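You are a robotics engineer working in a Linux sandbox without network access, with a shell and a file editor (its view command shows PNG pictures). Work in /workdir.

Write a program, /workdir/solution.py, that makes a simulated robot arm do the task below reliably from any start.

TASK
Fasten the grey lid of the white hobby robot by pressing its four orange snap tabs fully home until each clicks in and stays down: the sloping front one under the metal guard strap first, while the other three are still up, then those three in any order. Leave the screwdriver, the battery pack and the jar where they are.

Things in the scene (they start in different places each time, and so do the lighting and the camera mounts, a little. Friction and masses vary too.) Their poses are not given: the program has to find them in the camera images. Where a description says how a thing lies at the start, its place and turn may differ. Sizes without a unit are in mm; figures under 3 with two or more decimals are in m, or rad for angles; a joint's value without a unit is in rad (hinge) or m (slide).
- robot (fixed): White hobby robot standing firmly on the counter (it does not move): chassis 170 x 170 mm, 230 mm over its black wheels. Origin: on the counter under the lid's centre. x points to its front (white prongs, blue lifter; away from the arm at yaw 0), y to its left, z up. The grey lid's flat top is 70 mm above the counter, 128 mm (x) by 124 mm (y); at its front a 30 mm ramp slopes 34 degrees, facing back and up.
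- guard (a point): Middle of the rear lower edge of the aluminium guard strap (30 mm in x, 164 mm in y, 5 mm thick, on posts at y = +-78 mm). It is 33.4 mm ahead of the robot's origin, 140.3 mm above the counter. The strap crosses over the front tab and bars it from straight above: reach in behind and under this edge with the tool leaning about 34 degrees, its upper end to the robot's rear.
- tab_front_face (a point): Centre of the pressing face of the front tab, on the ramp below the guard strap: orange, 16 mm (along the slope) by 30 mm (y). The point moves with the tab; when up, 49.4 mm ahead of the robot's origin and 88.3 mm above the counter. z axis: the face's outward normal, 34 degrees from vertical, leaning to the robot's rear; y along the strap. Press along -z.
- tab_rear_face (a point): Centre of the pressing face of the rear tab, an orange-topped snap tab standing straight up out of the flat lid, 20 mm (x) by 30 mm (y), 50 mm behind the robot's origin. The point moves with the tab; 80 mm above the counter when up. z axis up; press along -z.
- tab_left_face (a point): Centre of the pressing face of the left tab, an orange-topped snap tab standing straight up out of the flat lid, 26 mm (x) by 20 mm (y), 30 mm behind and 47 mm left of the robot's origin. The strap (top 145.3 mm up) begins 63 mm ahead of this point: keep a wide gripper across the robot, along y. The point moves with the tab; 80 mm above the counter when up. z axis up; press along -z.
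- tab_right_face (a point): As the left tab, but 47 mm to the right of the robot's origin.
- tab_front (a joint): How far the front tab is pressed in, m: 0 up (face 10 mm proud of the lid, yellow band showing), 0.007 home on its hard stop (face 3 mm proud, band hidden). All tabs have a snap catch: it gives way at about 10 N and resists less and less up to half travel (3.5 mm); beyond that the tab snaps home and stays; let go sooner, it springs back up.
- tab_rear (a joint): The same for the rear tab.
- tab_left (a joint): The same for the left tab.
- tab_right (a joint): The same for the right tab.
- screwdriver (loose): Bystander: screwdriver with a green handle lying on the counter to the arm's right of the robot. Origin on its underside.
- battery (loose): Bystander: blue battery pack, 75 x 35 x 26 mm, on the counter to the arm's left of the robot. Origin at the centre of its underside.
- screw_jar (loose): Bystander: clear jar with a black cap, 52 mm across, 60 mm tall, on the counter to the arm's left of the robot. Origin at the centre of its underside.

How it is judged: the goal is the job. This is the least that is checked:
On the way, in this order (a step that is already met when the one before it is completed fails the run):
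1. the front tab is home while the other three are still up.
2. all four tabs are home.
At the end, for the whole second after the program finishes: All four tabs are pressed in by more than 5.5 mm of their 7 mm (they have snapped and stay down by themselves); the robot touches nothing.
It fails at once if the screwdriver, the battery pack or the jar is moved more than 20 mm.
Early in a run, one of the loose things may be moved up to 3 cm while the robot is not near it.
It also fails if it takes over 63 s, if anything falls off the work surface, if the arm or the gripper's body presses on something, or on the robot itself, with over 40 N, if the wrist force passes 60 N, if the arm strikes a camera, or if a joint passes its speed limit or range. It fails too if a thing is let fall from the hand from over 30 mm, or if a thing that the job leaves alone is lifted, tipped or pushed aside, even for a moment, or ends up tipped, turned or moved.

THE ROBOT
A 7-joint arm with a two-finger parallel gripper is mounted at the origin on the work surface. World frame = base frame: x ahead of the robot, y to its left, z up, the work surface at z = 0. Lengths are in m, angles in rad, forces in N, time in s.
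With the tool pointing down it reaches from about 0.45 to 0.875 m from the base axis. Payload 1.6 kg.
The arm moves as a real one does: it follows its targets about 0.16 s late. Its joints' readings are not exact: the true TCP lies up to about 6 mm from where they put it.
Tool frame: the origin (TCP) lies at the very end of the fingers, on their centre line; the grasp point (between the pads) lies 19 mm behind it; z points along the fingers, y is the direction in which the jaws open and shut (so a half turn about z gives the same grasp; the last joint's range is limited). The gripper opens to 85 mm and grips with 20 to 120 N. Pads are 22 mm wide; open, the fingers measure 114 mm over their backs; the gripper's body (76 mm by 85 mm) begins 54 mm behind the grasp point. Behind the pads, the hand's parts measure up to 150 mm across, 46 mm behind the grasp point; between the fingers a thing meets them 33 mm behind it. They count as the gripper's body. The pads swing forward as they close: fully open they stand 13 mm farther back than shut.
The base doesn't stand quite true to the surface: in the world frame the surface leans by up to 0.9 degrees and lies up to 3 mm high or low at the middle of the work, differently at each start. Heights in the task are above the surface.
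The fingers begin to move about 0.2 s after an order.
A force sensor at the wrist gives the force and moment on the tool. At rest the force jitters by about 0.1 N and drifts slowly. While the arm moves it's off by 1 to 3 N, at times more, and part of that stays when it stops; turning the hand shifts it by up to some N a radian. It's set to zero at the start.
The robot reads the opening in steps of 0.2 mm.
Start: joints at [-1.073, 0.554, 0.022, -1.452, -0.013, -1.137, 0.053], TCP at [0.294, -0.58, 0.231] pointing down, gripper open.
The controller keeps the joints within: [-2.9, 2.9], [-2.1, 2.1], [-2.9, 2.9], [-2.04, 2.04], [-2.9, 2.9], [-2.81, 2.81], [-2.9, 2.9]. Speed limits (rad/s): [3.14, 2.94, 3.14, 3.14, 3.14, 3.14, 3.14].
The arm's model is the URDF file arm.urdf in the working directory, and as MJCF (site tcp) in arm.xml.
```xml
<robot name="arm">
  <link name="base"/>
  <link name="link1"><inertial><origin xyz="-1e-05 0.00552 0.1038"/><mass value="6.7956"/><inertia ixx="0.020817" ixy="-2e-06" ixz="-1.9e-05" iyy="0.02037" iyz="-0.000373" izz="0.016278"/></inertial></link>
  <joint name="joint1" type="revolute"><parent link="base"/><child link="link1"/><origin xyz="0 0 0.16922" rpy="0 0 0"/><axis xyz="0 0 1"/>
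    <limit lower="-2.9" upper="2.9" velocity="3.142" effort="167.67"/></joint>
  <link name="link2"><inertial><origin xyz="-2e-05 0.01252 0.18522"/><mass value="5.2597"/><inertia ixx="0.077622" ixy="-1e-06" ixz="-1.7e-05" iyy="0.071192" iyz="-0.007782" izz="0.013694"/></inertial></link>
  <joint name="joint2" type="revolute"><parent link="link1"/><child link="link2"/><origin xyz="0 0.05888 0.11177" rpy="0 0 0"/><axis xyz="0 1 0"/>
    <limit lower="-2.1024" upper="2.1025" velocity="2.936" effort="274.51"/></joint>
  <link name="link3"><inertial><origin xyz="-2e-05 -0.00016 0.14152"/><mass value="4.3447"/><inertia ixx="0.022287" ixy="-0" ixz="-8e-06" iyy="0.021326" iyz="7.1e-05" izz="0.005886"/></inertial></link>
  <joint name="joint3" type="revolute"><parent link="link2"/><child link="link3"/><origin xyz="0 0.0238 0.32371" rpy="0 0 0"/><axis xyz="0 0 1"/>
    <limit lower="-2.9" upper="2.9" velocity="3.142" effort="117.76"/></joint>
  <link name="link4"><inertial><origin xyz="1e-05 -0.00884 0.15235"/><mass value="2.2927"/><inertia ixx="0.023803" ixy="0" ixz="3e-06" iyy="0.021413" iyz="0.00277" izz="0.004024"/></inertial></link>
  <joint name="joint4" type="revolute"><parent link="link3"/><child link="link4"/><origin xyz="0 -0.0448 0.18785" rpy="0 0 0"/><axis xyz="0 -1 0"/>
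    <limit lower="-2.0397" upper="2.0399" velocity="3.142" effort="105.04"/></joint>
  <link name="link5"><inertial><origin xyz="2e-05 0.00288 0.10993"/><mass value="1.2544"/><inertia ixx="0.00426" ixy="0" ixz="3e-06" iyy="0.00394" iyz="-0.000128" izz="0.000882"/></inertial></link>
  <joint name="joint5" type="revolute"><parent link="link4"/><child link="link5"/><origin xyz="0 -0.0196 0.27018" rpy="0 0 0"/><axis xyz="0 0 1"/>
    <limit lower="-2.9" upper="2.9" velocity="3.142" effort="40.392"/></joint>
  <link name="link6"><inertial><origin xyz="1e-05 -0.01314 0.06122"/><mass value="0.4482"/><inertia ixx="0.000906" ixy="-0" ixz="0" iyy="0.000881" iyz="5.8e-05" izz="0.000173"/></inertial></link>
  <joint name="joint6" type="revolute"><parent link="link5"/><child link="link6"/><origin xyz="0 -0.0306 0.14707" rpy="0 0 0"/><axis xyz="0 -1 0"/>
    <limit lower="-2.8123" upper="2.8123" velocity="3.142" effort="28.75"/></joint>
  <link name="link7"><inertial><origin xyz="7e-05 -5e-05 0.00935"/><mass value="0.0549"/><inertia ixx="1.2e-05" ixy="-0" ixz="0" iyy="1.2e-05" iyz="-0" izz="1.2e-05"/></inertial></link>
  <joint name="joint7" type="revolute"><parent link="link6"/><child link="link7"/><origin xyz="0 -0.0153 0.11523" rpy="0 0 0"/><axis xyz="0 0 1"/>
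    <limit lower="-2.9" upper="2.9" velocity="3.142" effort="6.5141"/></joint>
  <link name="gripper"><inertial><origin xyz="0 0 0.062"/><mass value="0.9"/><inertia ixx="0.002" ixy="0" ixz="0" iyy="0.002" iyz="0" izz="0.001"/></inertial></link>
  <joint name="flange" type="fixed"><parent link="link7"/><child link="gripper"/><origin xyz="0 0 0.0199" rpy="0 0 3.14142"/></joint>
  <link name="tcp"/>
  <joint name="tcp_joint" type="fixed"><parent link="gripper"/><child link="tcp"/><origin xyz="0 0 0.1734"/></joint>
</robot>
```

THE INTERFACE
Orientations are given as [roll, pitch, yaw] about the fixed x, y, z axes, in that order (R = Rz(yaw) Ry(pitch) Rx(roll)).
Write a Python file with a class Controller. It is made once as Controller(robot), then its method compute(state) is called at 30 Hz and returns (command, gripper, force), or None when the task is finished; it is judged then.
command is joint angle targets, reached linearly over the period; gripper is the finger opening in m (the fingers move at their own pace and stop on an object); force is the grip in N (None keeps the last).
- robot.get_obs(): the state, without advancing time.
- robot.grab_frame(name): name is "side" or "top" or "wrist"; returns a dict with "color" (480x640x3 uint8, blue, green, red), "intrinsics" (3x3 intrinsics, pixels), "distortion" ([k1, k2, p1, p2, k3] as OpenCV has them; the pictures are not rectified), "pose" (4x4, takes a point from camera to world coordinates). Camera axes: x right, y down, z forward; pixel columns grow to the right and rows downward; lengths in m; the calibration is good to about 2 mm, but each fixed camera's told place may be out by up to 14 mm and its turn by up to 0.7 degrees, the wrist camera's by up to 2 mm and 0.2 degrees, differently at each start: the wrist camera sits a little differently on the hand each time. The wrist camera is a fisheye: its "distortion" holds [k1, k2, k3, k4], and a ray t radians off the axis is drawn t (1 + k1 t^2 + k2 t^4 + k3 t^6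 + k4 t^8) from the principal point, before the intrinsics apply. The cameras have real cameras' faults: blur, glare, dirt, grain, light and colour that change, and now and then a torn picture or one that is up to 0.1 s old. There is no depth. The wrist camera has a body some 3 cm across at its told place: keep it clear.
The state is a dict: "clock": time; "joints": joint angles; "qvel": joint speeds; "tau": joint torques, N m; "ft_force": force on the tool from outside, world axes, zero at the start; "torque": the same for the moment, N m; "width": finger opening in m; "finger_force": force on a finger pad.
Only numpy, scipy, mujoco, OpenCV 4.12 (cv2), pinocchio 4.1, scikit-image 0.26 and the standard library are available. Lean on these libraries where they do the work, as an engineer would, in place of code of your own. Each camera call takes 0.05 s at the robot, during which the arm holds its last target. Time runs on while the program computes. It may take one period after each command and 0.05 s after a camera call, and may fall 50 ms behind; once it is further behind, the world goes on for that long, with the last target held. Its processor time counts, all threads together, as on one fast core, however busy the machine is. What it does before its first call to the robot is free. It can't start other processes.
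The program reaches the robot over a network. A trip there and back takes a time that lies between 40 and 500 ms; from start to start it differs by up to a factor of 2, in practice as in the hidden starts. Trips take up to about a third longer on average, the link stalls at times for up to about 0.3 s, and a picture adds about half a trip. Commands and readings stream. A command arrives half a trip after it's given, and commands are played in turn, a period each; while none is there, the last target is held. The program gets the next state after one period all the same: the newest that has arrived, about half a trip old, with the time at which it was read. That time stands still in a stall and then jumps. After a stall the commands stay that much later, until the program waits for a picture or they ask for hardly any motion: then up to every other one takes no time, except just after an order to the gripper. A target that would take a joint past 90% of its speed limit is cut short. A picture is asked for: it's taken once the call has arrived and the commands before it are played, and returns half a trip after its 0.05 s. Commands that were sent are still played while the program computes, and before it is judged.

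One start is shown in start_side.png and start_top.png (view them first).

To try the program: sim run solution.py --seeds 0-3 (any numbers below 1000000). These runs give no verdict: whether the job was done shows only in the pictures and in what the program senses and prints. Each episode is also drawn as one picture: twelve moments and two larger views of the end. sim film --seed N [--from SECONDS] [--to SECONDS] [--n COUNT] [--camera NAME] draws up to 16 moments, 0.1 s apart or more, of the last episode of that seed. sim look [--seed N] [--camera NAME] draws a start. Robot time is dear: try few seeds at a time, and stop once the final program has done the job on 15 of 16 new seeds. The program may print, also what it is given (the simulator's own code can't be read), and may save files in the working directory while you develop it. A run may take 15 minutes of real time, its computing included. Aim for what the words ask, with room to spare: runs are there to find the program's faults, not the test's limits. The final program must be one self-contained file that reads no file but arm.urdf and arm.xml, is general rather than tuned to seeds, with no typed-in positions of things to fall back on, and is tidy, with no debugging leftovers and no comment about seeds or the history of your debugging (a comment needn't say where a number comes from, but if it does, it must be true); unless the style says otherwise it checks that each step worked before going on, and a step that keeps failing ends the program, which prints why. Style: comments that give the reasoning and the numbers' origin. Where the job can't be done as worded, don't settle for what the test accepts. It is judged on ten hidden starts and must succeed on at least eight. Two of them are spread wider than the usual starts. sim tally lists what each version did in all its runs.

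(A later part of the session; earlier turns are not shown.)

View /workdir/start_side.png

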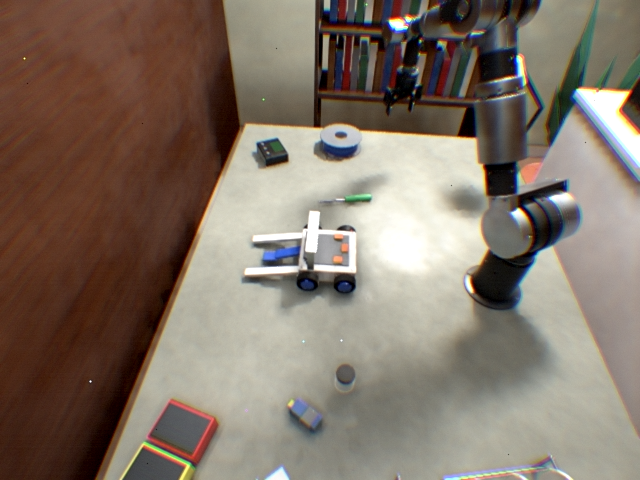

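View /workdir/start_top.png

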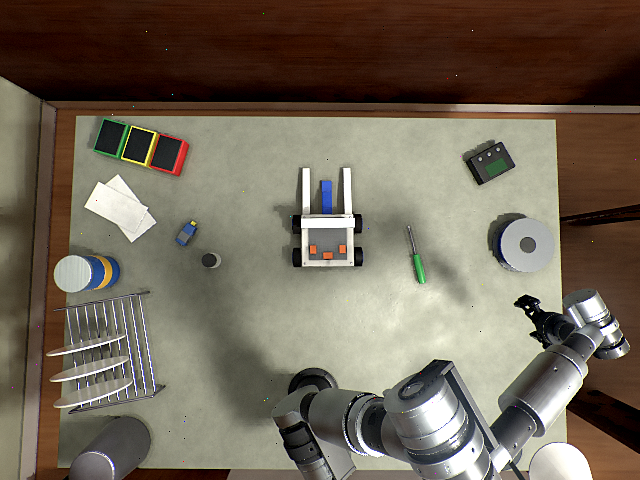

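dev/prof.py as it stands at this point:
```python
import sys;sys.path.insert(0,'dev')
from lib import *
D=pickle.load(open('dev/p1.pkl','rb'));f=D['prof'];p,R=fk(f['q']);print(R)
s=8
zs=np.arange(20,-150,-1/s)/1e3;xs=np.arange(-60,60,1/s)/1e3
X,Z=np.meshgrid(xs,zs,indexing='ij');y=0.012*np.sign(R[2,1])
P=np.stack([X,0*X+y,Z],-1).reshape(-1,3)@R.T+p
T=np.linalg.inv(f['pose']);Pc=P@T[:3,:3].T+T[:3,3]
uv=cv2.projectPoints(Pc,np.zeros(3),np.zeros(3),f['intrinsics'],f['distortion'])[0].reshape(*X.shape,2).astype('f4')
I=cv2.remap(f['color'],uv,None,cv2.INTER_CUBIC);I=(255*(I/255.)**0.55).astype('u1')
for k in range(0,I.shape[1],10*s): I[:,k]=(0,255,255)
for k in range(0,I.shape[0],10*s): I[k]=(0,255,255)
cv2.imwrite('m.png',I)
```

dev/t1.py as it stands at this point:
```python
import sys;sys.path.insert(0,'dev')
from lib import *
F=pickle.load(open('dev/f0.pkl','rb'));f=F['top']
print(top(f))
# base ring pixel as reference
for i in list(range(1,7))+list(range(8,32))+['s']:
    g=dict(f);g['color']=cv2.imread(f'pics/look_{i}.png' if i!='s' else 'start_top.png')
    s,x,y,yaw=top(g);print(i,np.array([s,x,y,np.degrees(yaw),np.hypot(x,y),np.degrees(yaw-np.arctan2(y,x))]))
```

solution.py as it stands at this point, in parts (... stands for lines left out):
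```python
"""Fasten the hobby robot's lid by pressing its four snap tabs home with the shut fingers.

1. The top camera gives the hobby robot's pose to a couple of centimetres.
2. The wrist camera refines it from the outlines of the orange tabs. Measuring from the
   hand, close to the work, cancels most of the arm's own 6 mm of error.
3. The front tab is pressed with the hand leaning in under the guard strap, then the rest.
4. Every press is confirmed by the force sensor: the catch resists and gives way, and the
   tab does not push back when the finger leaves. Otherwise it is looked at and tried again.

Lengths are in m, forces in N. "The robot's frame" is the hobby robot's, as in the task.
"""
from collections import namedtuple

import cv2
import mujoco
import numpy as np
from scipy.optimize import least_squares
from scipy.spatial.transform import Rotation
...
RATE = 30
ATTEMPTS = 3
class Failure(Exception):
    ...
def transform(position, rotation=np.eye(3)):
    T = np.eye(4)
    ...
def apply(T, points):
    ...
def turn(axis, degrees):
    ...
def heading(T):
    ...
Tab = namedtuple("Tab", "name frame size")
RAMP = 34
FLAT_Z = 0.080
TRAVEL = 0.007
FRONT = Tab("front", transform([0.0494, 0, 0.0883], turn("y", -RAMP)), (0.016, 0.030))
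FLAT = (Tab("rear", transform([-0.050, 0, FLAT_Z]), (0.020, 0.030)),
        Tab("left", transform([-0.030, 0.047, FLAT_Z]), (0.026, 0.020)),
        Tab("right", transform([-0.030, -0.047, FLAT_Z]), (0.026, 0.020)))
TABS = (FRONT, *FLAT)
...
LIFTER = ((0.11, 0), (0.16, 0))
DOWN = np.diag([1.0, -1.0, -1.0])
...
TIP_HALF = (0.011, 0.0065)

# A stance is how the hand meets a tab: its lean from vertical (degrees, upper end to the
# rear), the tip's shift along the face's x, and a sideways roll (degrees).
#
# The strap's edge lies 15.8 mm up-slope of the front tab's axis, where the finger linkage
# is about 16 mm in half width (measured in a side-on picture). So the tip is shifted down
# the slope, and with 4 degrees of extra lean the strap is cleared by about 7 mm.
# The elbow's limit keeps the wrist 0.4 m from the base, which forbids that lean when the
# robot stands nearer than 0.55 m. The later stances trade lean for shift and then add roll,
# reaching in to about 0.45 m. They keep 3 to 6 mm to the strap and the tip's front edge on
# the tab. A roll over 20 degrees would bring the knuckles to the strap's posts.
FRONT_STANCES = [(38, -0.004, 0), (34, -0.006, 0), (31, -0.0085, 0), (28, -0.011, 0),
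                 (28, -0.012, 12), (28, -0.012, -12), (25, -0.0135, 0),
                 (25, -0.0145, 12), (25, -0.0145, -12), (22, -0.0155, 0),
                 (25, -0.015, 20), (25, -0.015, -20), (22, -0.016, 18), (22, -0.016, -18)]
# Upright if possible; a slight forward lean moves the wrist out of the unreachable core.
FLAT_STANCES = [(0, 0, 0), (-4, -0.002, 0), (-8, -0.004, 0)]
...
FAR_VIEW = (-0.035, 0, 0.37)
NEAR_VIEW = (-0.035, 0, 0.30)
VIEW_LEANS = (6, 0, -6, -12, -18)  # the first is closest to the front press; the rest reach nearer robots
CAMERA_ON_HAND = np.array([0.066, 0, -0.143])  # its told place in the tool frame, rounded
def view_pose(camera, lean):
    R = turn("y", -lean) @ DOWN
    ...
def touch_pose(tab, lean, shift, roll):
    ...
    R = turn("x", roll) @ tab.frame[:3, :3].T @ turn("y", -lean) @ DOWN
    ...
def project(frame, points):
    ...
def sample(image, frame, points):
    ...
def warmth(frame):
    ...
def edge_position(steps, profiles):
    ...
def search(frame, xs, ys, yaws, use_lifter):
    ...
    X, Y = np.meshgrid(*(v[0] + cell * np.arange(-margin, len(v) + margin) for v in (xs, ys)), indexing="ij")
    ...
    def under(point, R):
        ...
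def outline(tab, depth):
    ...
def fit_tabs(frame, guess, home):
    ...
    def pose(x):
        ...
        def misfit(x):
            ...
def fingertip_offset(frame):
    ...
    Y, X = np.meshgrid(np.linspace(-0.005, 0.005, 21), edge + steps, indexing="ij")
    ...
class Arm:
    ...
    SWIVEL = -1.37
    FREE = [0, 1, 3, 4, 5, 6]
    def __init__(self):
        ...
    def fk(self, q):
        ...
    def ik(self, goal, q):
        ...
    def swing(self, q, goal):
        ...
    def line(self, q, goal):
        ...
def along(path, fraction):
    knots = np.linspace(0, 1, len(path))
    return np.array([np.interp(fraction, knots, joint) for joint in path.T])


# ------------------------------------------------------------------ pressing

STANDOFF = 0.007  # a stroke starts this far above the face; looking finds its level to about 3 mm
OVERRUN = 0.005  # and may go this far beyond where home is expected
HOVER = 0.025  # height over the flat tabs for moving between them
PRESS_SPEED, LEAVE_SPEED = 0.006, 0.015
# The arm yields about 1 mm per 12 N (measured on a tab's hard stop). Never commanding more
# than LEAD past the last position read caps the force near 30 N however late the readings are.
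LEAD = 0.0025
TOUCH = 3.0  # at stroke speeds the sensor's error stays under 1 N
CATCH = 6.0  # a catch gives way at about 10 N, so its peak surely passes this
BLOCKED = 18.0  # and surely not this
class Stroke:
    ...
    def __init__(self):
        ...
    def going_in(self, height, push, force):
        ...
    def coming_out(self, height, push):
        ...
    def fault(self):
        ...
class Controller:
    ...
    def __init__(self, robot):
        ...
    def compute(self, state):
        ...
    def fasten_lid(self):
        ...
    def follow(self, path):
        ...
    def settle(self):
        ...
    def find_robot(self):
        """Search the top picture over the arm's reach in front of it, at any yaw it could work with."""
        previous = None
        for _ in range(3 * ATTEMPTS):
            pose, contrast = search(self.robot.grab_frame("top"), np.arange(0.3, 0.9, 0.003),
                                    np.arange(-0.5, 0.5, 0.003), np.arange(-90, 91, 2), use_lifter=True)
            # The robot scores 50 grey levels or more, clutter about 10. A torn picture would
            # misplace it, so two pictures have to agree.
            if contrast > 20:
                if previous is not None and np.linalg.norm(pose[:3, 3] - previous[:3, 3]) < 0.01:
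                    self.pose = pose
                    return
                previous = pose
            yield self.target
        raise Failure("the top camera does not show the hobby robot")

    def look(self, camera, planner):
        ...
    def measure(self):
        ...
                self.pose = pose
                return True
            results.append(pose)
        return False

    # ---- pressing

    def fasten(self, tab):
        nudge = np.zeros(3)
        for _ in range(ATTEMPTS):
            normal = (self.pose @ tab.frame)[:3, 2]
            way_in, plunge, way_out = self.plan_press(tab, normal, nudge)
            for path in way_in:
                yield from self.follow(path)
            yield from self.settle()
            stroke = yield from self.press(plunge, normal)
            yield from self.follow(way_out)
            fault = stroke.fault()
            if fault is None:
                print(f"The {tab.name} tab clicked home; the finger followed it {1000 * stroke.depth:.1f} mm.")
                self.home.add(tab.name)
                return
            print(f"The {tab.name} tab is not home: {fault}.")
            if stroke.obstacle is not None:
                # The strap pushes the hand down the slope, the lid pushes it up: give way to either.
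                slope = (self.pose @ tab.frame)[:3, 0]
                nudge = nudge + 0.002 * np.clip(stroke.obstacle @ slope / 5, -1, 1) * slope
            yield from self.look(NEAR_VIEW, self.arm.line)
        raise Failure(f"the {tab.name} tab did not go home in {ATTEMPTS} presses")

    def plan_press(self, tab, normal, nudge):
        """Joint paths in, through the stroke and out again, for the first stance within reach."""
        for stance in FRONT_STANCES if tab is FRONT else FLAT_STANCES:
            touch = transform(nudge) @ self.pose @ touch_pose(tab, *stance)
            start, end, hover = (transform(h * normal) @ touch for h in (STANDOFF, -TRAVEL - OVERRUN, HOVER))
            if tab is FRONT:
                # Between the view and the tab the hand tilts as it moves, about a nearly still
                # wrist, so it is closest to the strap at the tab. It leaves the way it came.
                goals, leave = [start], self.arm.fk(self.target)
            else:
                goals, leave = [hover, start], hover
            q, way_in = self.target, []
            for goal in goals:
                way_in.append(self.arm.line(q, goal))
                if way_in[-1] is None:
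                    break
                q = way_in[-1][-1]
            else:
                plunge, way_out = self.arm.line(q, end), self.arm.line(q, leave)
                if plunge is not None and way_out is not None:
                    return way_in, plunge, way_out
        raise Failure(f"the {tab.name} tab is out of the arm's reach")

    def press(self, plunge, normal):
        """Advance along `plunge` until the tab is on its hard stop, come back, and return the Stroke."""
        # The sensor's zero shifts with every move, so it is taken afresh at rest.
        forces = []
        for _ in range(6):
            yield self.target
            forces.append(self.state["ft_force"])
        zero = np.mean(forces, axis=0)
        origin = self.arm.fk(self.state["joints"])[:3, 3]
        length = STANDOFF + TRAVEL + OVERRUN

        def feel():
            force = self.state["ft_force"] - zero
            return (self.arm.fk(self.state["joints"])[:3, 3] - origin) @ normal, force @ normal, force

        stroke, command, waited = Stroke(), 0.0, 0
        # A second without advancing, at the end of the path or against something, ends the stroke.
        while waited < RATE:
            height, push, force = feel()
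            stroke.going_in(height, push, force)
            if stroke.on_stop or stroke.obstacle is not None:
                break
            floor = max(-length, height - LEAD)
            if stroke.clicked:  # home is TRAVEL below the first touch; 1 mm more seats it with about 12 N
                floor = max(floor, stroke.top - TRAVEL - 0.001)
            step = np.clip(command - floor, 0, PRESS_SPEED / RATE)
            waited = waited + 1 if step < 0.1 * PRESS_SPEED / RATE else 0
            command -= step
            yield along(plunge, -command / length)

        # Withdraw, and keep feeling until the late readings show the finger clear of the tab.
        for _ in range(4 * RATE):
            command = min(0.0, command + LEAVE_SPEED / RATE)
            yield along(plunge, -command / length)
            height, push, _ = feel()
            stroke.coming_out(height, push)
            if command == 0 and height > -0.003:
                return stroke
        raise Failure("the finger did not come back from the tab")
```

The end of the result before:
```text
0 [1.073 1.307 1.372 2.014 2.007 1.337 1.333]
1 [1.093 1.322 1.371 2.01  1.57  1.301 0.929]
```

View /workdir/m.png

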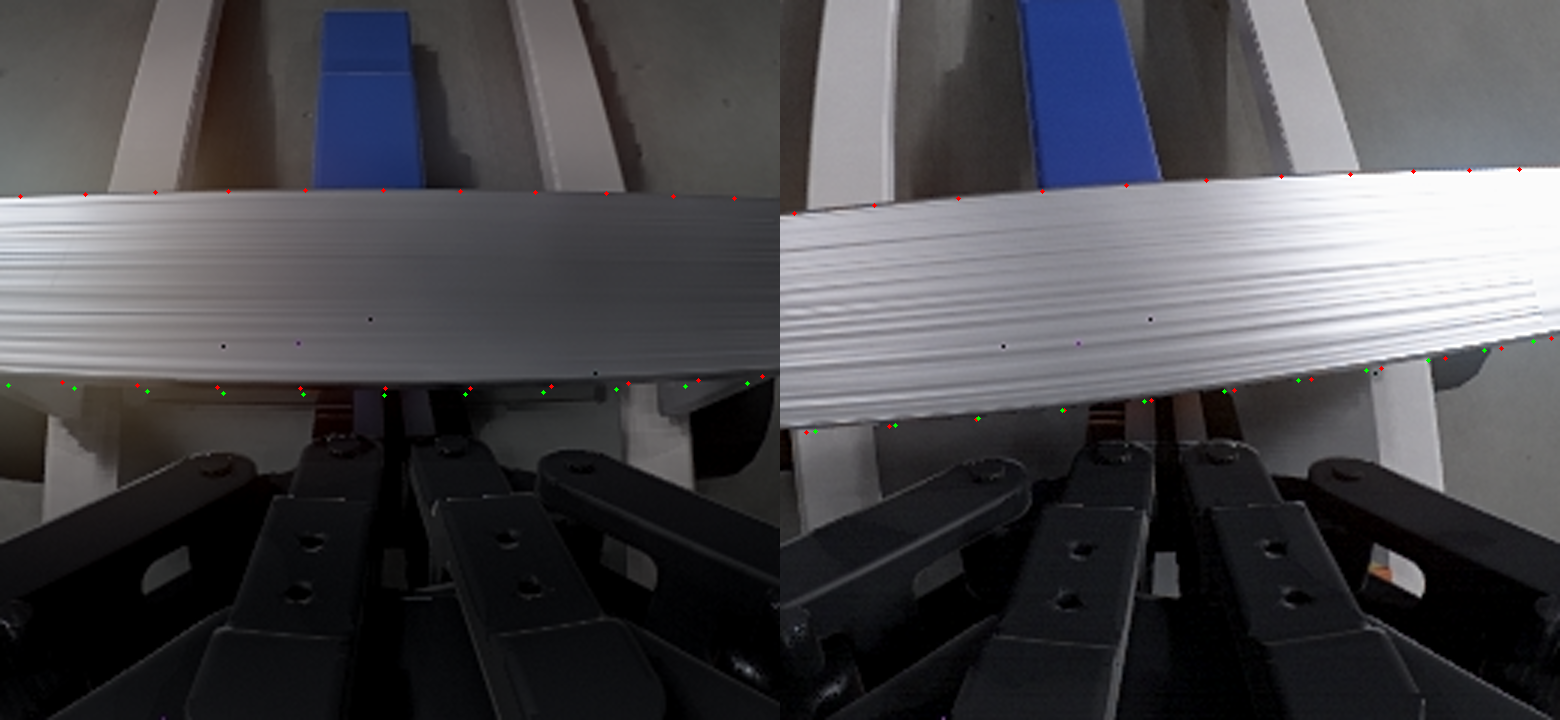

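```bash
cd /workdir; python - <<'E'
s=open('solution.py').read()
a=s.index('STANDOFF = ');b=s.index('class Controller')
s=s[:a]+'''# Heights here are along a tab's normal, from where the camera saw its raised face.
STANDOFF = 0.007  # a stroke starts here
FACE_ERROR = 0.0045  # the face is usually met within 2 mm; a touch beyond this is something else
BOTTOM = -TRAVEL - FACE_ERROR - 0.001  # no stroke goes deeper
HOVER = 0.025  # for moving between the flat tabs
PRESS_SPEED, LEAVE_SPEED = 0.006, 0.015
# The arm yields about 1 mm per 12 N (measured on a tab's hard stop). Never commanding more
# than LEAD past the last position read caps the force near 30 N however late the readings are.
LEAD = 0.0025
TOUCH = 4.5  # above the moving sensor's 3 N of error, well below the catch's 10 N
BLOCKED = 18.0  # no catch resists this much


class Stroke:
    """Moves the fingertip along a tab's normal by feel."""

    def __init__(self, controller, path, normal, zero):
        self.controller, self.path, self.normal, self.zero = controller, path, normal, zero
        self.command = STANDOFF
        self.origin = self.tip()

    def tip(self):
        return self.controller.arm.fk(self.controller.state["joints"])[:3, 3]

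    def height(self):
        return STANDOFF + (self.tip() - self.origin) @ self.normal

    def force(self):
        return self.controller.state["ft_force"] - self.zero

    def touching(self):
        return self.force() @ self.normal > TOUCH

    def free(self):
        return self.force() @ self.normal < TOUCH / 2

    def joints(self):
        return along(self.path, (STANDOFF - self.command) / (STANDOFF - BOTTOM))

    def advance(self, goal, until):
        """Go in until `until()` holds (True), or until the goal is reached or the way is barred (False)."""
        goal, waited = max(goal, BOTTOM), 0
        while not until():
            # The arm rests up to 0.5 mm off its target. A second's standstill outlasts any stall of the link.
            if self.height() < goal + 0.0005 or np.linalg.norm(self.force()) > BLOCKED or waited > RATE:
                return False
            step = np.clip(self.command - max(goal, self.height() - LEAD), 0, PRESS_SPEED / RATE)
            waited = waited + 1 if step < 0.1 * PRESS_SPEED / RATE else 0
            self.command -= step
            yield self.joints()
        return True

    def withdraw(self, goal):
        """Come out to `goal`, and wait for the late readings to show it."""
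        for _ in range(4 * RATE):
            self.command = min(goal, self.command + LEAVE_SPEED / RATE)
            yield self.joints()
            if self.command == goal and self.height() > goal - 0.0015:
                return
        raise Failure("the finger did not come back from the tab")


'''+s[b:]
a=s.index('    def fasten(self');b=s.index('    def plan_press')
s=s[:a]+'''    def fasten(self, tab):
        """Press a tab until a second, light touch finds that it has stayed down."""
        nudge, face = 0.0, None
        for _ in range(ATTEMPTS):
            slope, _, normal = (self.pose @ tab.frame)[:3, :3].T
            way_in, plunge, way_out = self.plan_press(tab, normal, nudge * slope)
            for path in way_in:
                yield from self.follow(path)
            yield from self.settle()
            stroke = Stroke(self, plunge, normal, (yield from self.resting_force()))

            touched = yield from stroke.advance(BOTTOM, stroke.touching)
            if touched and abs(stroke.height()) < FACE_ERROR:
                face = stroke.height()
                # The catch fades, the tab snaps away from the finger, and the finger follows
                # it on to its hard stop. 1.5 mm beyond that is room for the arm's give.
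                seat = face - TRAVEL - 0.0015
                if (yield from stroke.advance(seat, stroke.free)):
                    yield from stroke.advance(seat, stroke.touching)
            deepest, resistance = stroke.height(), stroke.force()

            # A tab rests only up or home, so it is home if the finger, having let go of it, now
            # gets halfway in untouched. `face` may be an earlier attempt's, if that latched it late.
            fault = "its face was not where the camera saw it"
            if face is not None:
                yield from stroke.withdraw(face + 0.0025)
                yield from stroke.advance(face - TRAVEL / 2, stroke.touching)
                down = stroke.free() and stroke.height() < face - TRAVEL / 2 + 0.001
                fault = None if down else f"it did not stay down after a {1000 * (face - deepest):.1f} mm press"
            yield from stroke.withdraw(STANDOFF)
            yield from self.follow(way_out)
            if fault is None:
                print(f"The {tab.name} tab is home and stays down (pressed {1000 * (face - deepest):.1f} mm).")
                self.home.add(tab.name)
                return

            print(f"The {tab.name} tab is not home: {fault}.")
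            if tab is FRONT:
                # Only the strap pushes the hand down the slope: give way to it. Otherwise the
                # tip, which is aimed low, has missed the tab or met the lid.
                nudge += -0.0025 if resistance @ slope < -TOUCH else 0.0025
            yield from self.look(NEAR_VIEW, self.arm.line)
        raise Failure(f"the {tab.name} tab did not go home in {ATTEMPTS} presses")

'''+s[b:]
s=s.replace("(STANDOFF, -TRAVEL - OVERRUN, HOVER)","(STANDOFF, BOTTOM, HOVER)")
a=s.index('    def press(self')
s=s[:a]+'''    def resting_force(self):
        """The force sensor's zero, which shifts with every move."""
        forces = []
        for _ in range(6):
            yield self.target
            forces.append(self.state["ft_force"])
        return np.mean(forces, axis=0)
'''
s=s.replace("""4. Every press is confirmed by the force sensor: the catch resists and gives way, and the
   tab does not push back when the finger leaves. Otherwise it is looked at and tried again.""","""4. Each press goes by feel through the click to the hard stop. A second, light touch confirms
   that the tab stays down by itself; if not, the robot is looked at and the press repeated.""")
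s=s.replace("""# reaching in to about 0.45 m. They keep 3 to 6 mm to the strap and the tip's front edge on
# the tab. A roll over 20 degrees would bring the knuckles to the strap's posts.""","""# reaching in to about 0.46 m with the tip's front edge still on the tab. They are listed by
# their clearance to the strap in a rough model of the hand: 6 mm down to 2 mm, and none to spare
# at full depth for the last pair. More roll would bring the knuckles to the strap's posts.""").replace("cleared by about 7 mm","cleared by about 8 mm")
open('solution.py','w').write(s)
w=open('dev/wrap.py').read()
a=w.index('    def press(s');b=w.index("'''\nopen(")
w=w[:a]+'''_adv=Stroke.advance
def adv(s,goal,until):
    r=yield from _adv(s,goal,until);c=s.controller;F=s.force();u=np.cross(c.pose[:3,1],s.normal)
    if goal==BOTTOM: print(' t%.1f'%c.state['clock'],LOG['stance'],end='')
    print(' [%s %s h%.1f u%.1f n%.1f]'%(until.__name__,r,1e3*s.height(),F@u,F@s.normal),end='');return r
Stroke.advance=adv
'''+w[b:]
open('dev/wrap.py','w').write(w)
E
cat > dev/t9.py <<'E'
import sys;sys.path.insert(0,'.')
from solution import *
import pickle
f=pickle.load(open('dev/p1.pkl','rb'))['top'];o=[]
for i in list(range(1,7))+list(range(8,82)):
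    g=dict(f);g['color']=cv2.imread(f'pics/look_{i}.png');A=(np.arange(.3,.9,.003),np.arange(-.5,.5,.003),np.arange(-90,91,2),True)
    P,s=search(g,*A)
    c=project(g,apply(P,np.array([[.05,0,.07]])))[0].astype(int);m=np.zeros((480,640),'u1');cv2.circle(m,tuple(c),55,255,-1)
    g['color']=cv2.inpaint(g['color'],m,3,cv2.INPAINT_TELEA)
    o.append((round(float(s)),round(float(search(g,*A)[1])),i,P[:2,3].round(2)))
print(sorted(o,key=lambda a:a[0])[:6]);print(sorted(o,key=lambda a:-a[1])[:6])
E
python dev/t9.py
cat > dev/bias.py <<'E'
_pp=Controller.plan_press
def pp(s,tab,n,nudge):
    return _pp(s,tab,n,nudge+(BIAS*(s.pose@tab.frame)[:3,0] if tab is FRONT else 0))
Controller.plan_press=pp
E
python dev/wrap.py; sim run devrun.py --seeds 34;  sim run devrun.py --seeds 9
```

```text
[(50, 24, 40, array([ 0.52, -0.01])), (55, 28, 47, array([ 0.53, -0.09])), (56, 17, 42, array([0.6 , 0.09])), (58, 7, 77, array([0.58, 0.04])), (59, 28, 12, array([0.55, 0.  ])), (60, 29, 36, array([ 0.47, -0.01]))]
[(77, 35, 27, array([ 0.52, -0.  ])), (80, 35, 58, array([0.6 , 0.05])), (78, 35, 59, array([ 0.59, -0.01])), (82, 34, 8, array([0.51, 0.12])), (87, 34, 18, array([ 0.63, -0.1 ])), (80, 34, 46, array([0.47, 0.05]))]
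seed 34: ran (38.11 s, 0.07 s of it while the program computed)
  peaks (forces smoothed over 0.04 s; joint_speed as a share of its limit): {'wrist_N': 16.03, 'joint_speed': 0.42}
  printed:
     top [0.504 0.079] 14 84
     top [0.504 0.079] 14 83
     fit (array([ 0.5022,  0.092 , -0.0047]), 0.511, 15.88) tip -2.01
     fit (array([ 0.5022,  0.092 , -0.0049]), 0.511, 15.86) tip -2.02
     fit (array([ 0.5025,  0.0921, -0.0061]), 0.511, 15.88) tip -1.99
     fit (array([ 0.5025,  0.0921, -0.0063]), 0.511, 15.88) tip -2.01
     t8.8 (28, -0.011, 0) [touching True h0.6 u1.5 n8.0] [free True h-2.2 u0.2 n1.6] [touching True h-6.4 u1.4 n6.0] [touching False h-2.4 u0.2 n-0.1]The front tab is home and stays down (pressed 7.0 mm).
     t17.1 (0, 0, 0) [touching True h2.5 u0.0 n5.8] [free True h-0.2 u-1.2 n2.1] [touching True h-4.7 u-0.3 n8.3] [touching False h-0.6 u-0.1 n-0.2]The rear tab is home and stays down (pressed 7.1 mm).
     t24.3 (0, 0, 0) [touching True h2.6 u-0.1 n5.5] [free True h-0.1 u-0.4 n2.1] [touching True h-4.5 u0.3 n10.8] [touching False h-0.4 u0.0 n-0.1]The left tab is home and stays down (pressed 7.2 mm).
     t32.0 (0, 0, 0) [touching True h2.2 u-0.1 n5.7] [free True h-0.7 u-1.0 n1.8] [touching True h-4.9 u-0.4 n6.5] [touching False h-0.9 u-0.3 n-0.1]The right tab is home and stays down (pressed 7.1 mm).
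    All four tabs are home.
    dev/log_2.pkl
seed 34 drawn, picture: /workdir/pics/film_6_34.png
1 run
seed 9: ran (39.59 s, 0.12 s of it while the program computed)
  peaks (forces smoothed over 0.04 s; joint_speed as a share of its limit): {'wrist_N': 13.7, 'joint_speed': 0.39}
  printed:
     top [0.657 0.085] -2 67
     top [0.66  0.079] -2 70
     fit (array([ 0.6395,  0.0748, -0.0056]), 0.644, -0.03) tip -0.70
     fit (array([ 0.6395,  0.0748, -0.0055]), 0.644, -0.04) tip -0.69
     fit (array([ 0.64  ,  0.0746, -0.0054]), 0.644, 0.05) tip -0.68
     fit (array([ 0.64  ,  0.0746, -0.0053]), 0.644, 0.05) tip -0.70
     t9.3 (38, -0.004, 0) [touching True h-1.2 u0.5 n7.6] [free True h-4.0 u-0.2 n1.7] [touching True h-8.3 u0.3 n7.5] [touching False h-4.2 u0.2 n-0.0]The front tab is home and stays down (pressed 7.1 mm).
     t17.8 (0, 0, 0) [touching True h1.3 u-0.4 n5.9] [free True h-1.4 u-1.0 n2.1] [touching True h-5.8 u-0.2 n5.6] [touching False h-1.8 u0.2 n-0.2]The rear tab is home and stays down (pressed 7.1 mm).
     t25.5 (0, 0, 0) [touching True h0.7 u-0.3 n4.7] [free True h-2.1 u-0.5 n1.9] [touching True h-6.5 u-0.2 n7.2] [touching False h-2.4 u0.1 n-0.1]The left tab is home and stays down (pressed 7.1 mm).
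     t33.3 (0, 0, 0) [touching True h1.3 u-0.0 n5.5] [free True h-1.6 u-1.0 n1.6] [touching True h-5.8 u-0.0 n4.6] [touching False h-1.9 u0.0 n0.0]The right tab is home and stays down (pressed 7.1 mm).
    All four tabs are home.
    dev/log_3.pkl
seed 9 drawn, picture: /workdir/pics/film_7_9.png
1 run
```

```bash
cd /workdir; sed -i 's/# The robot scores 50 grey levels or more, clutter about 10. A torn picture would/# The robot has scored 50 grey levels or more in any light. A torn picture would/; s/FACE_ERROR = 0.0045  # the face is usually met within 2 mm/FACE_ERROR = 0.005  # the face is usually met within 3 mm/' solution.py
(echo BIAS=0.008; cat dev/bias.py) > dev/b.py; python dev/wrap.py dev/b.py; sim run devrun.py --seeds 34
(echo BIAS=-0.007; cat dev/bias.py) > dev/b.py; python dev/wrap.py dev/b.py; sim run devrun.py --seeds 65
```

```text
seed 34: ran (38.28 s, 0.05 s of it while the program computed)
  peaks (forces smoothed over 0.04 s; joint_speed as a share of its limit): {'wrist_N': 15.68, 'joint_speed': 0.42}
  printed:
     top [0.504 0.079] 14 84
     top [0.504 0.079] 14 83
     fit (array([ 0.5022,  0.092 , -0.0048]), 0.511, 15.89) tip -2.01
     fit (array([ 0.5022,  0.092 , -0.0049]), 0.511, 15.86) tip -2.02
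     fit (array([ 0.5025,  0.0921, -0.0062]), 0.511, 15.88) tip -1.99
     fit (array([ 0.5025,  0.0921, -0.0062]), 0.511, 15.88) tip -2.01
     t8.8 (31, -0.0085, 0) [touching True h0.8 u0.7 n4.6] [free True h-2.0 u0.3 n2.1] [touching True h-6.4 u1.6 n8.1] [touching False h-2.3 u-0.0 n-0.2]The front tab is home and stays down (pressed 7.2 mm).
     t17.2 (0, 0, 0) [touching True h2.6 u0.1 n6.0] [free True h-0.2 u-0.8 n1.9] [touching True h-4.5 u0.2 n10.2] [touching False h-0.4 u0.1 n-0.2]The rear tab is home and stays down (pressed 7.1 mm).
     t24.4 (0, 0, 0) [touching True h2.6 u-0.0 n7.2] [free True h-0.3 u-0.6 n1.3] [touching True h-4.5 u-0.4 n6.7] [touching False h-0.4 u-0.0 n-0.1]The left tab is home and stays down (pressed 7.1 mm).
     t32.2 (0, 0, 0) [touching True h2.3 u0.0 n7.5] [free True h-0.5 u-0.7 n1.7] [touching True h-4.9 u-0.4 n10.8] [touching False h-0.9 u-0.3 n-0.2]The right tab is home and stays down (pressed 7.1 mm).
    All four tabs are home.
    dev/log_4.pkl
seed 34 drawn, picture: /workdir/pics/film_8_34.png
1 run
seed 65: ran (56.45 s, 0.07 s of it while the program computed)
  peaks (forces smoothed over 0.04 s; joint_speed as a share of its limit): {'wrist_N': 17.6, 'joint_speed': 0.42}
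  printed:
     top [0.48  0.016] -14 78
     top [0.48  0.022] -12 76
     fit (array([ 0.4694,  0.0125, -0.0022]), 0.47, -12.75) tip -1.36
     fit (array([ 0.4694,  0.0125, -0.0023]), 0.47, -12.74) tip -1.37
     fit (array([ 0.4698,  0.0126, -0.0032]), 0.47, -12.7) tip -1.35
     fit (array([ 0.4698,  0.0127, -0.003 ]), 0.47, -12.71) tip -1.40
     t10.1 (25, -0.0145, -12) [touching True h-6.2 u0.5 n5.5]The front tab is not home: its face was not where the camera saw it.
     fit (array([ 0.4698,  0.0127, -0.0031]), 0.47, -12.7) tip -1.46
     fit (array([ 0.4698,  0.0126, -0.003 ]), 0.47, -12.7) tip -1.43
     t17.8 (25, -0.0145, -12) [touching True h-5.7 u-3.4 n4.5]The front tab is not home: its face was not where the camera saw it.
     fit (array([ 0.4699,  0.0127, -0.0028]), 0.47, -12.71) tip -1.40
     fit (array([ 0.4699,  0.0126, -0.0028]), 0.47, -12.71) tip -1.39
     t24.9 (25, -0.0145, -12) [touching True h-2.2 u0.5 n5.7] [free True h-4.8 u-0.5 n1.9] [touching True h-9.2 u0.3 n4.9] [touching False h-5.2 u0.1 n0.3]The front tab is home and stays down (pressed 7.0 mm).
     t33.8 (0, 0, 0) [touching True h0.6 u-0.4 n9.7] [free True h-2.1 u-0.3 n2.2] [touching True h-6.5 u-0.4 n6.7] [touching False h-2.5 u-0.0 n0.1]The rear tab is home and stays down (pressed 7.0 mm).
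     t41.5 (0, 0, 0) [touching True h0.4 u-0.4 n7.4] [free True h-2.3 u-1.2 n2.0] [touching True h-6.7 u0.3 n10.5] [touching False h-2.7 u0.1 n-0.4]The left tab is home and stays down (pressed 7.1 mm).
     t50.0 (0, 0, 0) [touching True h0.6 u-0.1 n8.4] [free True h-2.9 u0.0 n-0.2] [touching True h-6.4 u-0.4 n5.3] [touching False h-2.4 u-0.2 n-0.2]The right tab is home and stays down (pressed 7.0 mm).
    All four tabs are home.
    dev/log_5.pkl
seed 65 drawn, picture: /workdir/pics/film_9_65.png
1 run
```

```bash
cd /workdir; (echo BIAS=0.008; echo "FRONT_STANCES=[(25,-0.0145,-12)]"; cat dev/bias.py; cat <<'E'
_fa=Controller.fasten
def fa(s,t):
    if t is FRONT: yield from _fa(s,t)
Controller.fasten=fa
_rf=Controller.resting_force
def rf(s):
    z=yield from _rf(s);print(' zero',z);return z
Controller.resting_force=rf
E
) > dev/b.py; python dev/wrap.py dev/b.py; sim run devrun.py --seeds 65
```

```text
seed 65: ran (25.89 s)
  peaks (forces smoothed over 0.04 s; joint_speed as a share of its limit): {'wrist_N': 19.17, 'joint_speed': 0.42}
  printed:
     top [0.48  0.016] -14 78
     top [0.48  0.022] -12 76
     fit (array([ 0.4694,  0.0125, -0.0023]), 0.47, -12.74) tip -1.36
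     fit (array([ 0.4694,  0.0125, -0.0022]), 0.47, -12.74) tip -1.36
     fit (array([ 0.4698,  0.0126, -0.0033]), 0.47, -12.69) tip -1.36
     fit (array([ 0.4698,  0.0126, -0.0032]), 0.47, -12.71) tip -1.41
     zero [-0.21   -0.2642  0.0691]
     t9.2 (25, -0.0145, -12) [touching True h-1.4 u-0.0 n4.9] [free False h-6.5 u-13.2 n12.2] [touching True h-3.5 u-2.9 n5.2]The front tab is not home: it did not stay down after a 5.1 mm press.
     fit (array([ 0.4696,  0.0127, -0.0038]), 0.47, -12.77) tip -1.61
     fit (array([ 0.4697,  0.0126, -0.0036]), 0.47, -12.78) tip -1.46
     zero [-0.0308 -0.2699  0.3689]
     t20.0 (25, -0.0145, -12) [touching True h-6.5 u-4.6 n4.8] [touching False h-4.5 u-0.2 n-0.1]The front tab is home and stays down (pressed 5.1 mm).
    All four tabs are home.
    dev/log_6.pkl
seed 65 drawn, picture: /workdir/pics/film_10_65.png
1 run
```

```bash
cd /workdir; sed -n 55,100p solution.py; sed -n '/^class Controller/,$p' solution.py; awk 'length>118' solution.py; sim run solution.py --seeds 1000-1003
```

```text
FRONT = Tab("front", transform([0.0494, 0, 0.0883], turn("y", -RAMP)), (0.016, 0.030))
FLAT = (Tab("rear", transform([-0.050, 0, FLAT_Z]), (0.020, 0.030)),
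        Tab("left", transform([-0.030, 0.047, FLAT_Z]), (0.026, 0.020)),
        Tab("right", transform([-0.030, -0.047, FLAT_Z]), (0.026, 0.020)))
TABS = (FRONT, *FLAT)
# Two points on the blue lifter, which a top picture shows from about x = 85 to 180 mm.
LIFTER = ((0.11, 0), (0.16, 0))


# ------------------------------------------------------------------ hand poses (robot's frame)

# Fingers down, jaws along y (the wide way across the robot), wrist camera to the front.
DOWN = np.diag([1.0, -1.0, -1.0])
# Half size of the shut fingertips: the pads are 22 mm wide and, in wrist pictures, 13 mm across.
TIP_HALF = (0.011, 0.0065)

# A stance is how the hand meets a tab: its lean from vertical (degrees, upper end to the
# rear), the tip's shift along the face's x, and a sideways roll (degrees).
#
# The strap's edge lies 15.8 mm up-slope of the front tab's axis, where the finger linkage
# is about 16 mm in half width (measured in a side-on picture). So the tip is shifted down
# the slope, and with 4 degrees of extra lean the strap is cleared by about 8 mm.
# The elbow's limit keeps the wrist 0.4 m from the base, which forbids that lean when the
# robot stands nearer than 0.55 m. The later stances trade lean for shift and then add roll,
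# reaching in to about 0.46 m with the tip's front edge still on the tab. They are listed by
# their clearance to the strap in a rough model of the hand: 6 mm down to 2 mm, and none to spare
# at full depth for the last pair. More roll would bring the knuckles to the strap's posts.
FRONT_STANCES = [(38, -0.004, 0), (34, -0.006, 0), (31, -0.0085, 0), (28, -0.011, 0),
                 (28, -0.012, 12), (28, -0.012, -12), (25, -0.0135, 0),
                 (25, -0.0145, 12), (25, -0.0145, -12), (22, -0.0155, 0),
                 (25, -0.015, 20), (25, -0.015, -20), (22, -0.016, 18), (22, -0.016, -18)]
# Upright if possible; a slight forward lean moves the wrist out of the unreachable core.
FLAT_STANCES = [(0, 0, 0), (-4, -0.002, 0), (-8, -0.004, 0)]

# Places for the wrist camera. From the near one it sees the front tab under the strap and the
# rear tab over the fingertips; the far one leaves room for the top camera's error.
FAR_VIEW = (-0.035, 0, 0.37)
NEAR_VIEW = (-0.035, 0, 0.30)
VIEW_LEANS = (6, 0, -6, -12, -18)  # the first is closest to the front press; the rest reach nearer robots
CAMERA_ON_HAND = np.array([0.066, 0, -0.143])  # its told place in the tool frame, rounded


def view_pose(camera, lean):
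    R = turn("y", -lean) @ DOWN
    return transform(camera - R @ CAMERA_ON_HAND, R)

class Controller:
    """The job is a generator that yields one joint target per period."""

    def __init__(self, robot):
        self.robot = robot
        self.arm = Arm()
        self.state = self.target = None
        self.pose = None  # of the hobby robot, as the shut fingertips must take it to be
        self.home = set()
        self.job = self.fasten_lid()

    def compute(self, state):
        self.state = state
        if self.target is None:
            self.target = np.array(state["joints"], float)
        try:
            self.target = next(self.job)
        except StopIteration:
            return None
        except Failure as reason:
            print(f"Stopped: {reason}.")
            return None
        return self.target, 0.0, 100.0  # fingers firmly shut: they are the pressing tool

    def fasten_lid(self):
        yield from self.find_robot()
        yield from self.look(FAR_VIEW, self.arm.swing)
        yield from self.look(NEAR_VIEW, self.arm.line)
        for tab in TABS:
            yield from self.fasten(tab)
        yield from self.settle()
        print("All four tabs are home.")

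    # ---- motion

    def follow(self, path):
        """Run along a joint path with a minimum-jerk timing, which peaks at 1.9 times its mean speed."""
        hand_travel = np.linalg.norm(self.arm.fk(path[-1])[:3, 3] - self.arm.fk(path[0])[:3, 3])
        joint_travel = np.abs(np.diff(path, axis=0)).max() * (len(path) - 1)
        # Joints stay under half their speed limit; short moves, which are near things, take longer per mm.
        seconds = max(0.5, joint_travel / 0.7, 3.5 * np.sqrt(hand_travel))
        for t in np.linspace(0, 1, int(seconds * RATE) + 1)[1:]:
            yield along(path, 10 * t**3 - 15 * t**4 + 6 * t**5)

    def settle(self):
        """Hold until the readings show the arm at its target (it rests up to 2 mrad off) and still."""
        still = 0
        for _ in range(3 * RATE):
            yield self.target
            there = np.abs(self.state["joints"] - self.target).max() < 0.005
            still = still + 1 if there and np.abs(self.state["qvel"]).max() < 0.02 else 0
            if still == 5:  # also outlasts the 0.1 s by which a picture may be old
                return
        raise Failure("the arm did not come to rest at its target")

    # ---- finding the robot

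    def find_robot(self):
        """Search the top picture over the arm's reach in front of it, at any yaw it could work with."""
        previous = None
        for _ in range(3 * ATTEMPTS):
            pose, contrast = search(self.robot.grab_frame("top"), np.arange(0.3, 0.9, 0.003),
                                    np.arange(-0.5, 0.5, 0.003), np.arange(-90, 91, 2), use_lifter=True)
            # The robot has scored 50 grey levels or more in any light. A torn picture would
            # misplace it, so two pictures have to agree.
            if contrast > 20:
                if previous is not None and np.linalg.norm(pose[:3, 3] - previous[:3, 3]) < 0.01:
                    self.pose = pose
                    return
                previous = pose
            yield self.target
        raise Failure("the top camera does not show the hobby robot")

    def look(self, camera, planner):
        """Bring the wrist camera to a place over the robot and measure the robot's pose from there."""
        # Glare or dirt on the lens stays over the same tab unless the view changes.
        for aside in (0, 0.02, -0.02):
            paths = (planner(self.target, self.pose @ view_pose(np.add(camera, [0, aside, 0]), lean))
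                     for lean in VIEW_LEANS)
            path = next((path for path in paths if path is not None), None)
            if path is None:
                raise Failure("the hobby robot is out of the arm's reach")
            yield from self.follow(path)
            yield from self.settle()
            if (yield from self.measure()):
                return
        raise Failure("the wrist camera cannot make out the tabs")

    def measure(self):
        """Take pictures until two agree within 1 mm on the front tab and the fingertips."""
        results = []
        for _ in range(4):
            frame = dict(self.robot.grab_frame("wrist"))
            frame["hand"] = self.arm.fk(self.robot.get_obs()["joints"])
            pose = fit_tabs(frame, self.pose, self.home)
            yield self.target
            if pose is None:
                continue
            # If the fingertips appear displaced, so does everything else. The told mount is
            # good to 2 mm and 0.2 degrees, so anything far beyond that is a misreading.
            offset = np.clip(fingertip_offset(frame), -0.003, 0.003)
            pose = transform(-offset * frame["hand"][:3, 0]) @ pose
            if any(np.linalg.norm(((pose - other) @ FRONT.frame)[:3, 3]) < 0.001 for other in results):
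                self.pose = pose
                return True
            results.append(pose)
        return False

    # ---- pressing

    def fasten(self, tab):
        """Press a tab until a second, light touch finds that it has stayed down."""
        nudge, face = 0.0, None
        for _ in range(ATTEMPTS):
            slope, _, normal = (self.pose @ tab.frame)[:3, :3].T
            way_in, plunge, way_out = self.plan_press(tab, normal, nudge * slope)
            for path in way_in:
                yield from self.follow(path)
            yield from self.settle()
            stroke = Stroke(self, plunge, normal, (yield from self.resting_force()))

            touched = yield from stroke.advance(BOTTOM, stroke.touching)
            if touched and abs(stroke.height()) < FACE_ERROR:
                face = stroke.height()
                # The catch fades, the tab snaps away from the finger, and the finger follows
                # it on to its hard stop. 1.5 mm beyond that is room for the arm's give.
                seat = face - TRAVEL - 0.0015
                if (yield from stroke.advance(seat, stroke.free)):
                    yield from stroke.advance(seat, stroke.touching)
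            deepest, resistance = stroke.height(), stroke.force()

            # A tab rests only up or home, so it is home if the finger, having let go of it, now
            # gets halfway in untouched. `face` may be an earlier attempt's, if that latched it late.
            fault = "its face was not where the camera saw it"
            if face is not None:
                yield from stroke.withdraw(face + 0.0025)
                yield from stroke.advance(face - TRAVEL / 2, stroke.touching)
                down = stroke.free() and stroke.height() < face - TRAVEL / 2 + 0.001
                fault = None if down else f"it did not stay down after a {1000 * (face - deepest):.1f} mm press"
            yield from stroke.withdraw(STANDOFF)
            yield from self.follow(way_out)
            if fault is None:
                print(f"The {tab.name} tab is home and stays down (pressed {1000 * (face - deepest):.1f} mm).")
                self.home.add(tab.name)
                return

            print(f"The {tab.name} tab is not home: {fault}.")
            if tab is FRONT:
                # Only the strap pushes the hand down the slope: give way to it. Otherwise the
                # tip, which is aimed low, has missed the tab or met the lid.
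                nudge += -0.0025 if resistance @ slope < -TOUCH else 0.0025
            yield from self.look(NEAR_VIEW, self.arm.line)
        raise Failure(f"the {tab.name} tab did not go home in {ATTEMPTS} presses")

    def plan_press(self, tab, normal, nudge):
        """Joint paths in, through the stroke and out again, for the first stance within reach."""
        for stance in FRONT_STANCES if tab is FRONT else FLAT_STANCES:
            touch = transform(nudge) @ self.pose @ touch_pose(tab, *stance)
            start, end, hover = (transform(h * normal) @ touch for h in (STANDOFF, BOTTOM, HOVER))
            if tab is FRONT:
                # Between the view and the tab the hand tilts as it moves, about a nearly still
                # wrist, so it is closest to the strap at the tab. It leaves the way it came.
                goals, leave = [start], self.arm.fk(self.target)
            else:
                goals, leave = [hover, start], hover
            q, way_in = self.target, []
            for goal in goals:
                way_in.append(self.arm.line(q, goal))
                if way_in[-1] is None:
                    break
                q = way_in[-1][-1]
            else:
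                plunge, way_out = self.arm.line(q, end), self.arm.line(q, leave)
                if plunge is not None and way_out is not None:
                    return way_in, plunge, way_out
        raise Failure(f"the {tab.name} tab is out of the arm's reach")

    def resting_force(self):
        """The force sensor's zero, which shifts with every move."""
        forces = []
        for _ in range(6):
            yield self.target
            forces.append(self.state["ft_force"])
        return np.mean(forces, axis=0)
seed 1000: ran (39.15 s, 0.07 s of it while the program computed)
  peaks (forces smoothed over 0.04 s; joint_speed as a share of its limit): {'wrist_N': 16.34, 'joint_speed': 0.42}
  printed:
    The front tab is home and stays down (pressed 7.1 mm).
    The rear tab is home and stays down (pressed 7.1 mm).
    The left tab is home and stays down (pressed 7.1 mm).
    The right tab is home and stays down (pressed 7.0 mm).
    All four tabs are home.
seed 1001: ran (10.3 s)
  peaks (forces smoothed over 0.04 s; joint_speed as a share of its limit): {'wrist_N': 3.5, 'joint_speed': 0.3}
  printed:
    Stopped: the wrist camera cannot make out the tabs.
seed 1002: ran (40.38 s, 0.07 s of it while the program computed)
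  peaks (forces smoothed over 0.04 s; joint_speed as a share of its limit): {'wrist_N': 14.86, 'joint_speed': 0.41}
  printed:
    The front tab is home and stays down (pressed 7.1 mm).
    The rear tab is home and stays down (pressed 7.1 mm).
    The left tab is home and stays down (pressed 7.1 mm).
    The right tab is home and stays down (pressed 7.2 mm).
    All four tabs are home.
seed 1003: ran (39.44 s)
  peaks (forces smoothed over 0.04 s; joint_speed as a share of its limit): {'wrist_N': 13.94, 'joint_speed': 0.35}
  printed:
    The front tab is home and stays down (pressed 7.1 mm).
    The rear tab is home and stays down (pressed 7.1 mm).
    The left tab is home and stays down (pressed 7.1 mm).
    The right tab is home and stays down (pressed 7.1 mm).
    All four tabs are home.
seed 1000 drawn, picture: /workdir/pics/film_14_1000.png
seed 1001 drawn, picture: /workdir/pics/film_14_1001.png
seed 1002 drawn, picture: /workdir/pics/film_14_1002.png
seed 1003 drawn, picture: /workdir/pics/film_14_1003.png
4 run
```

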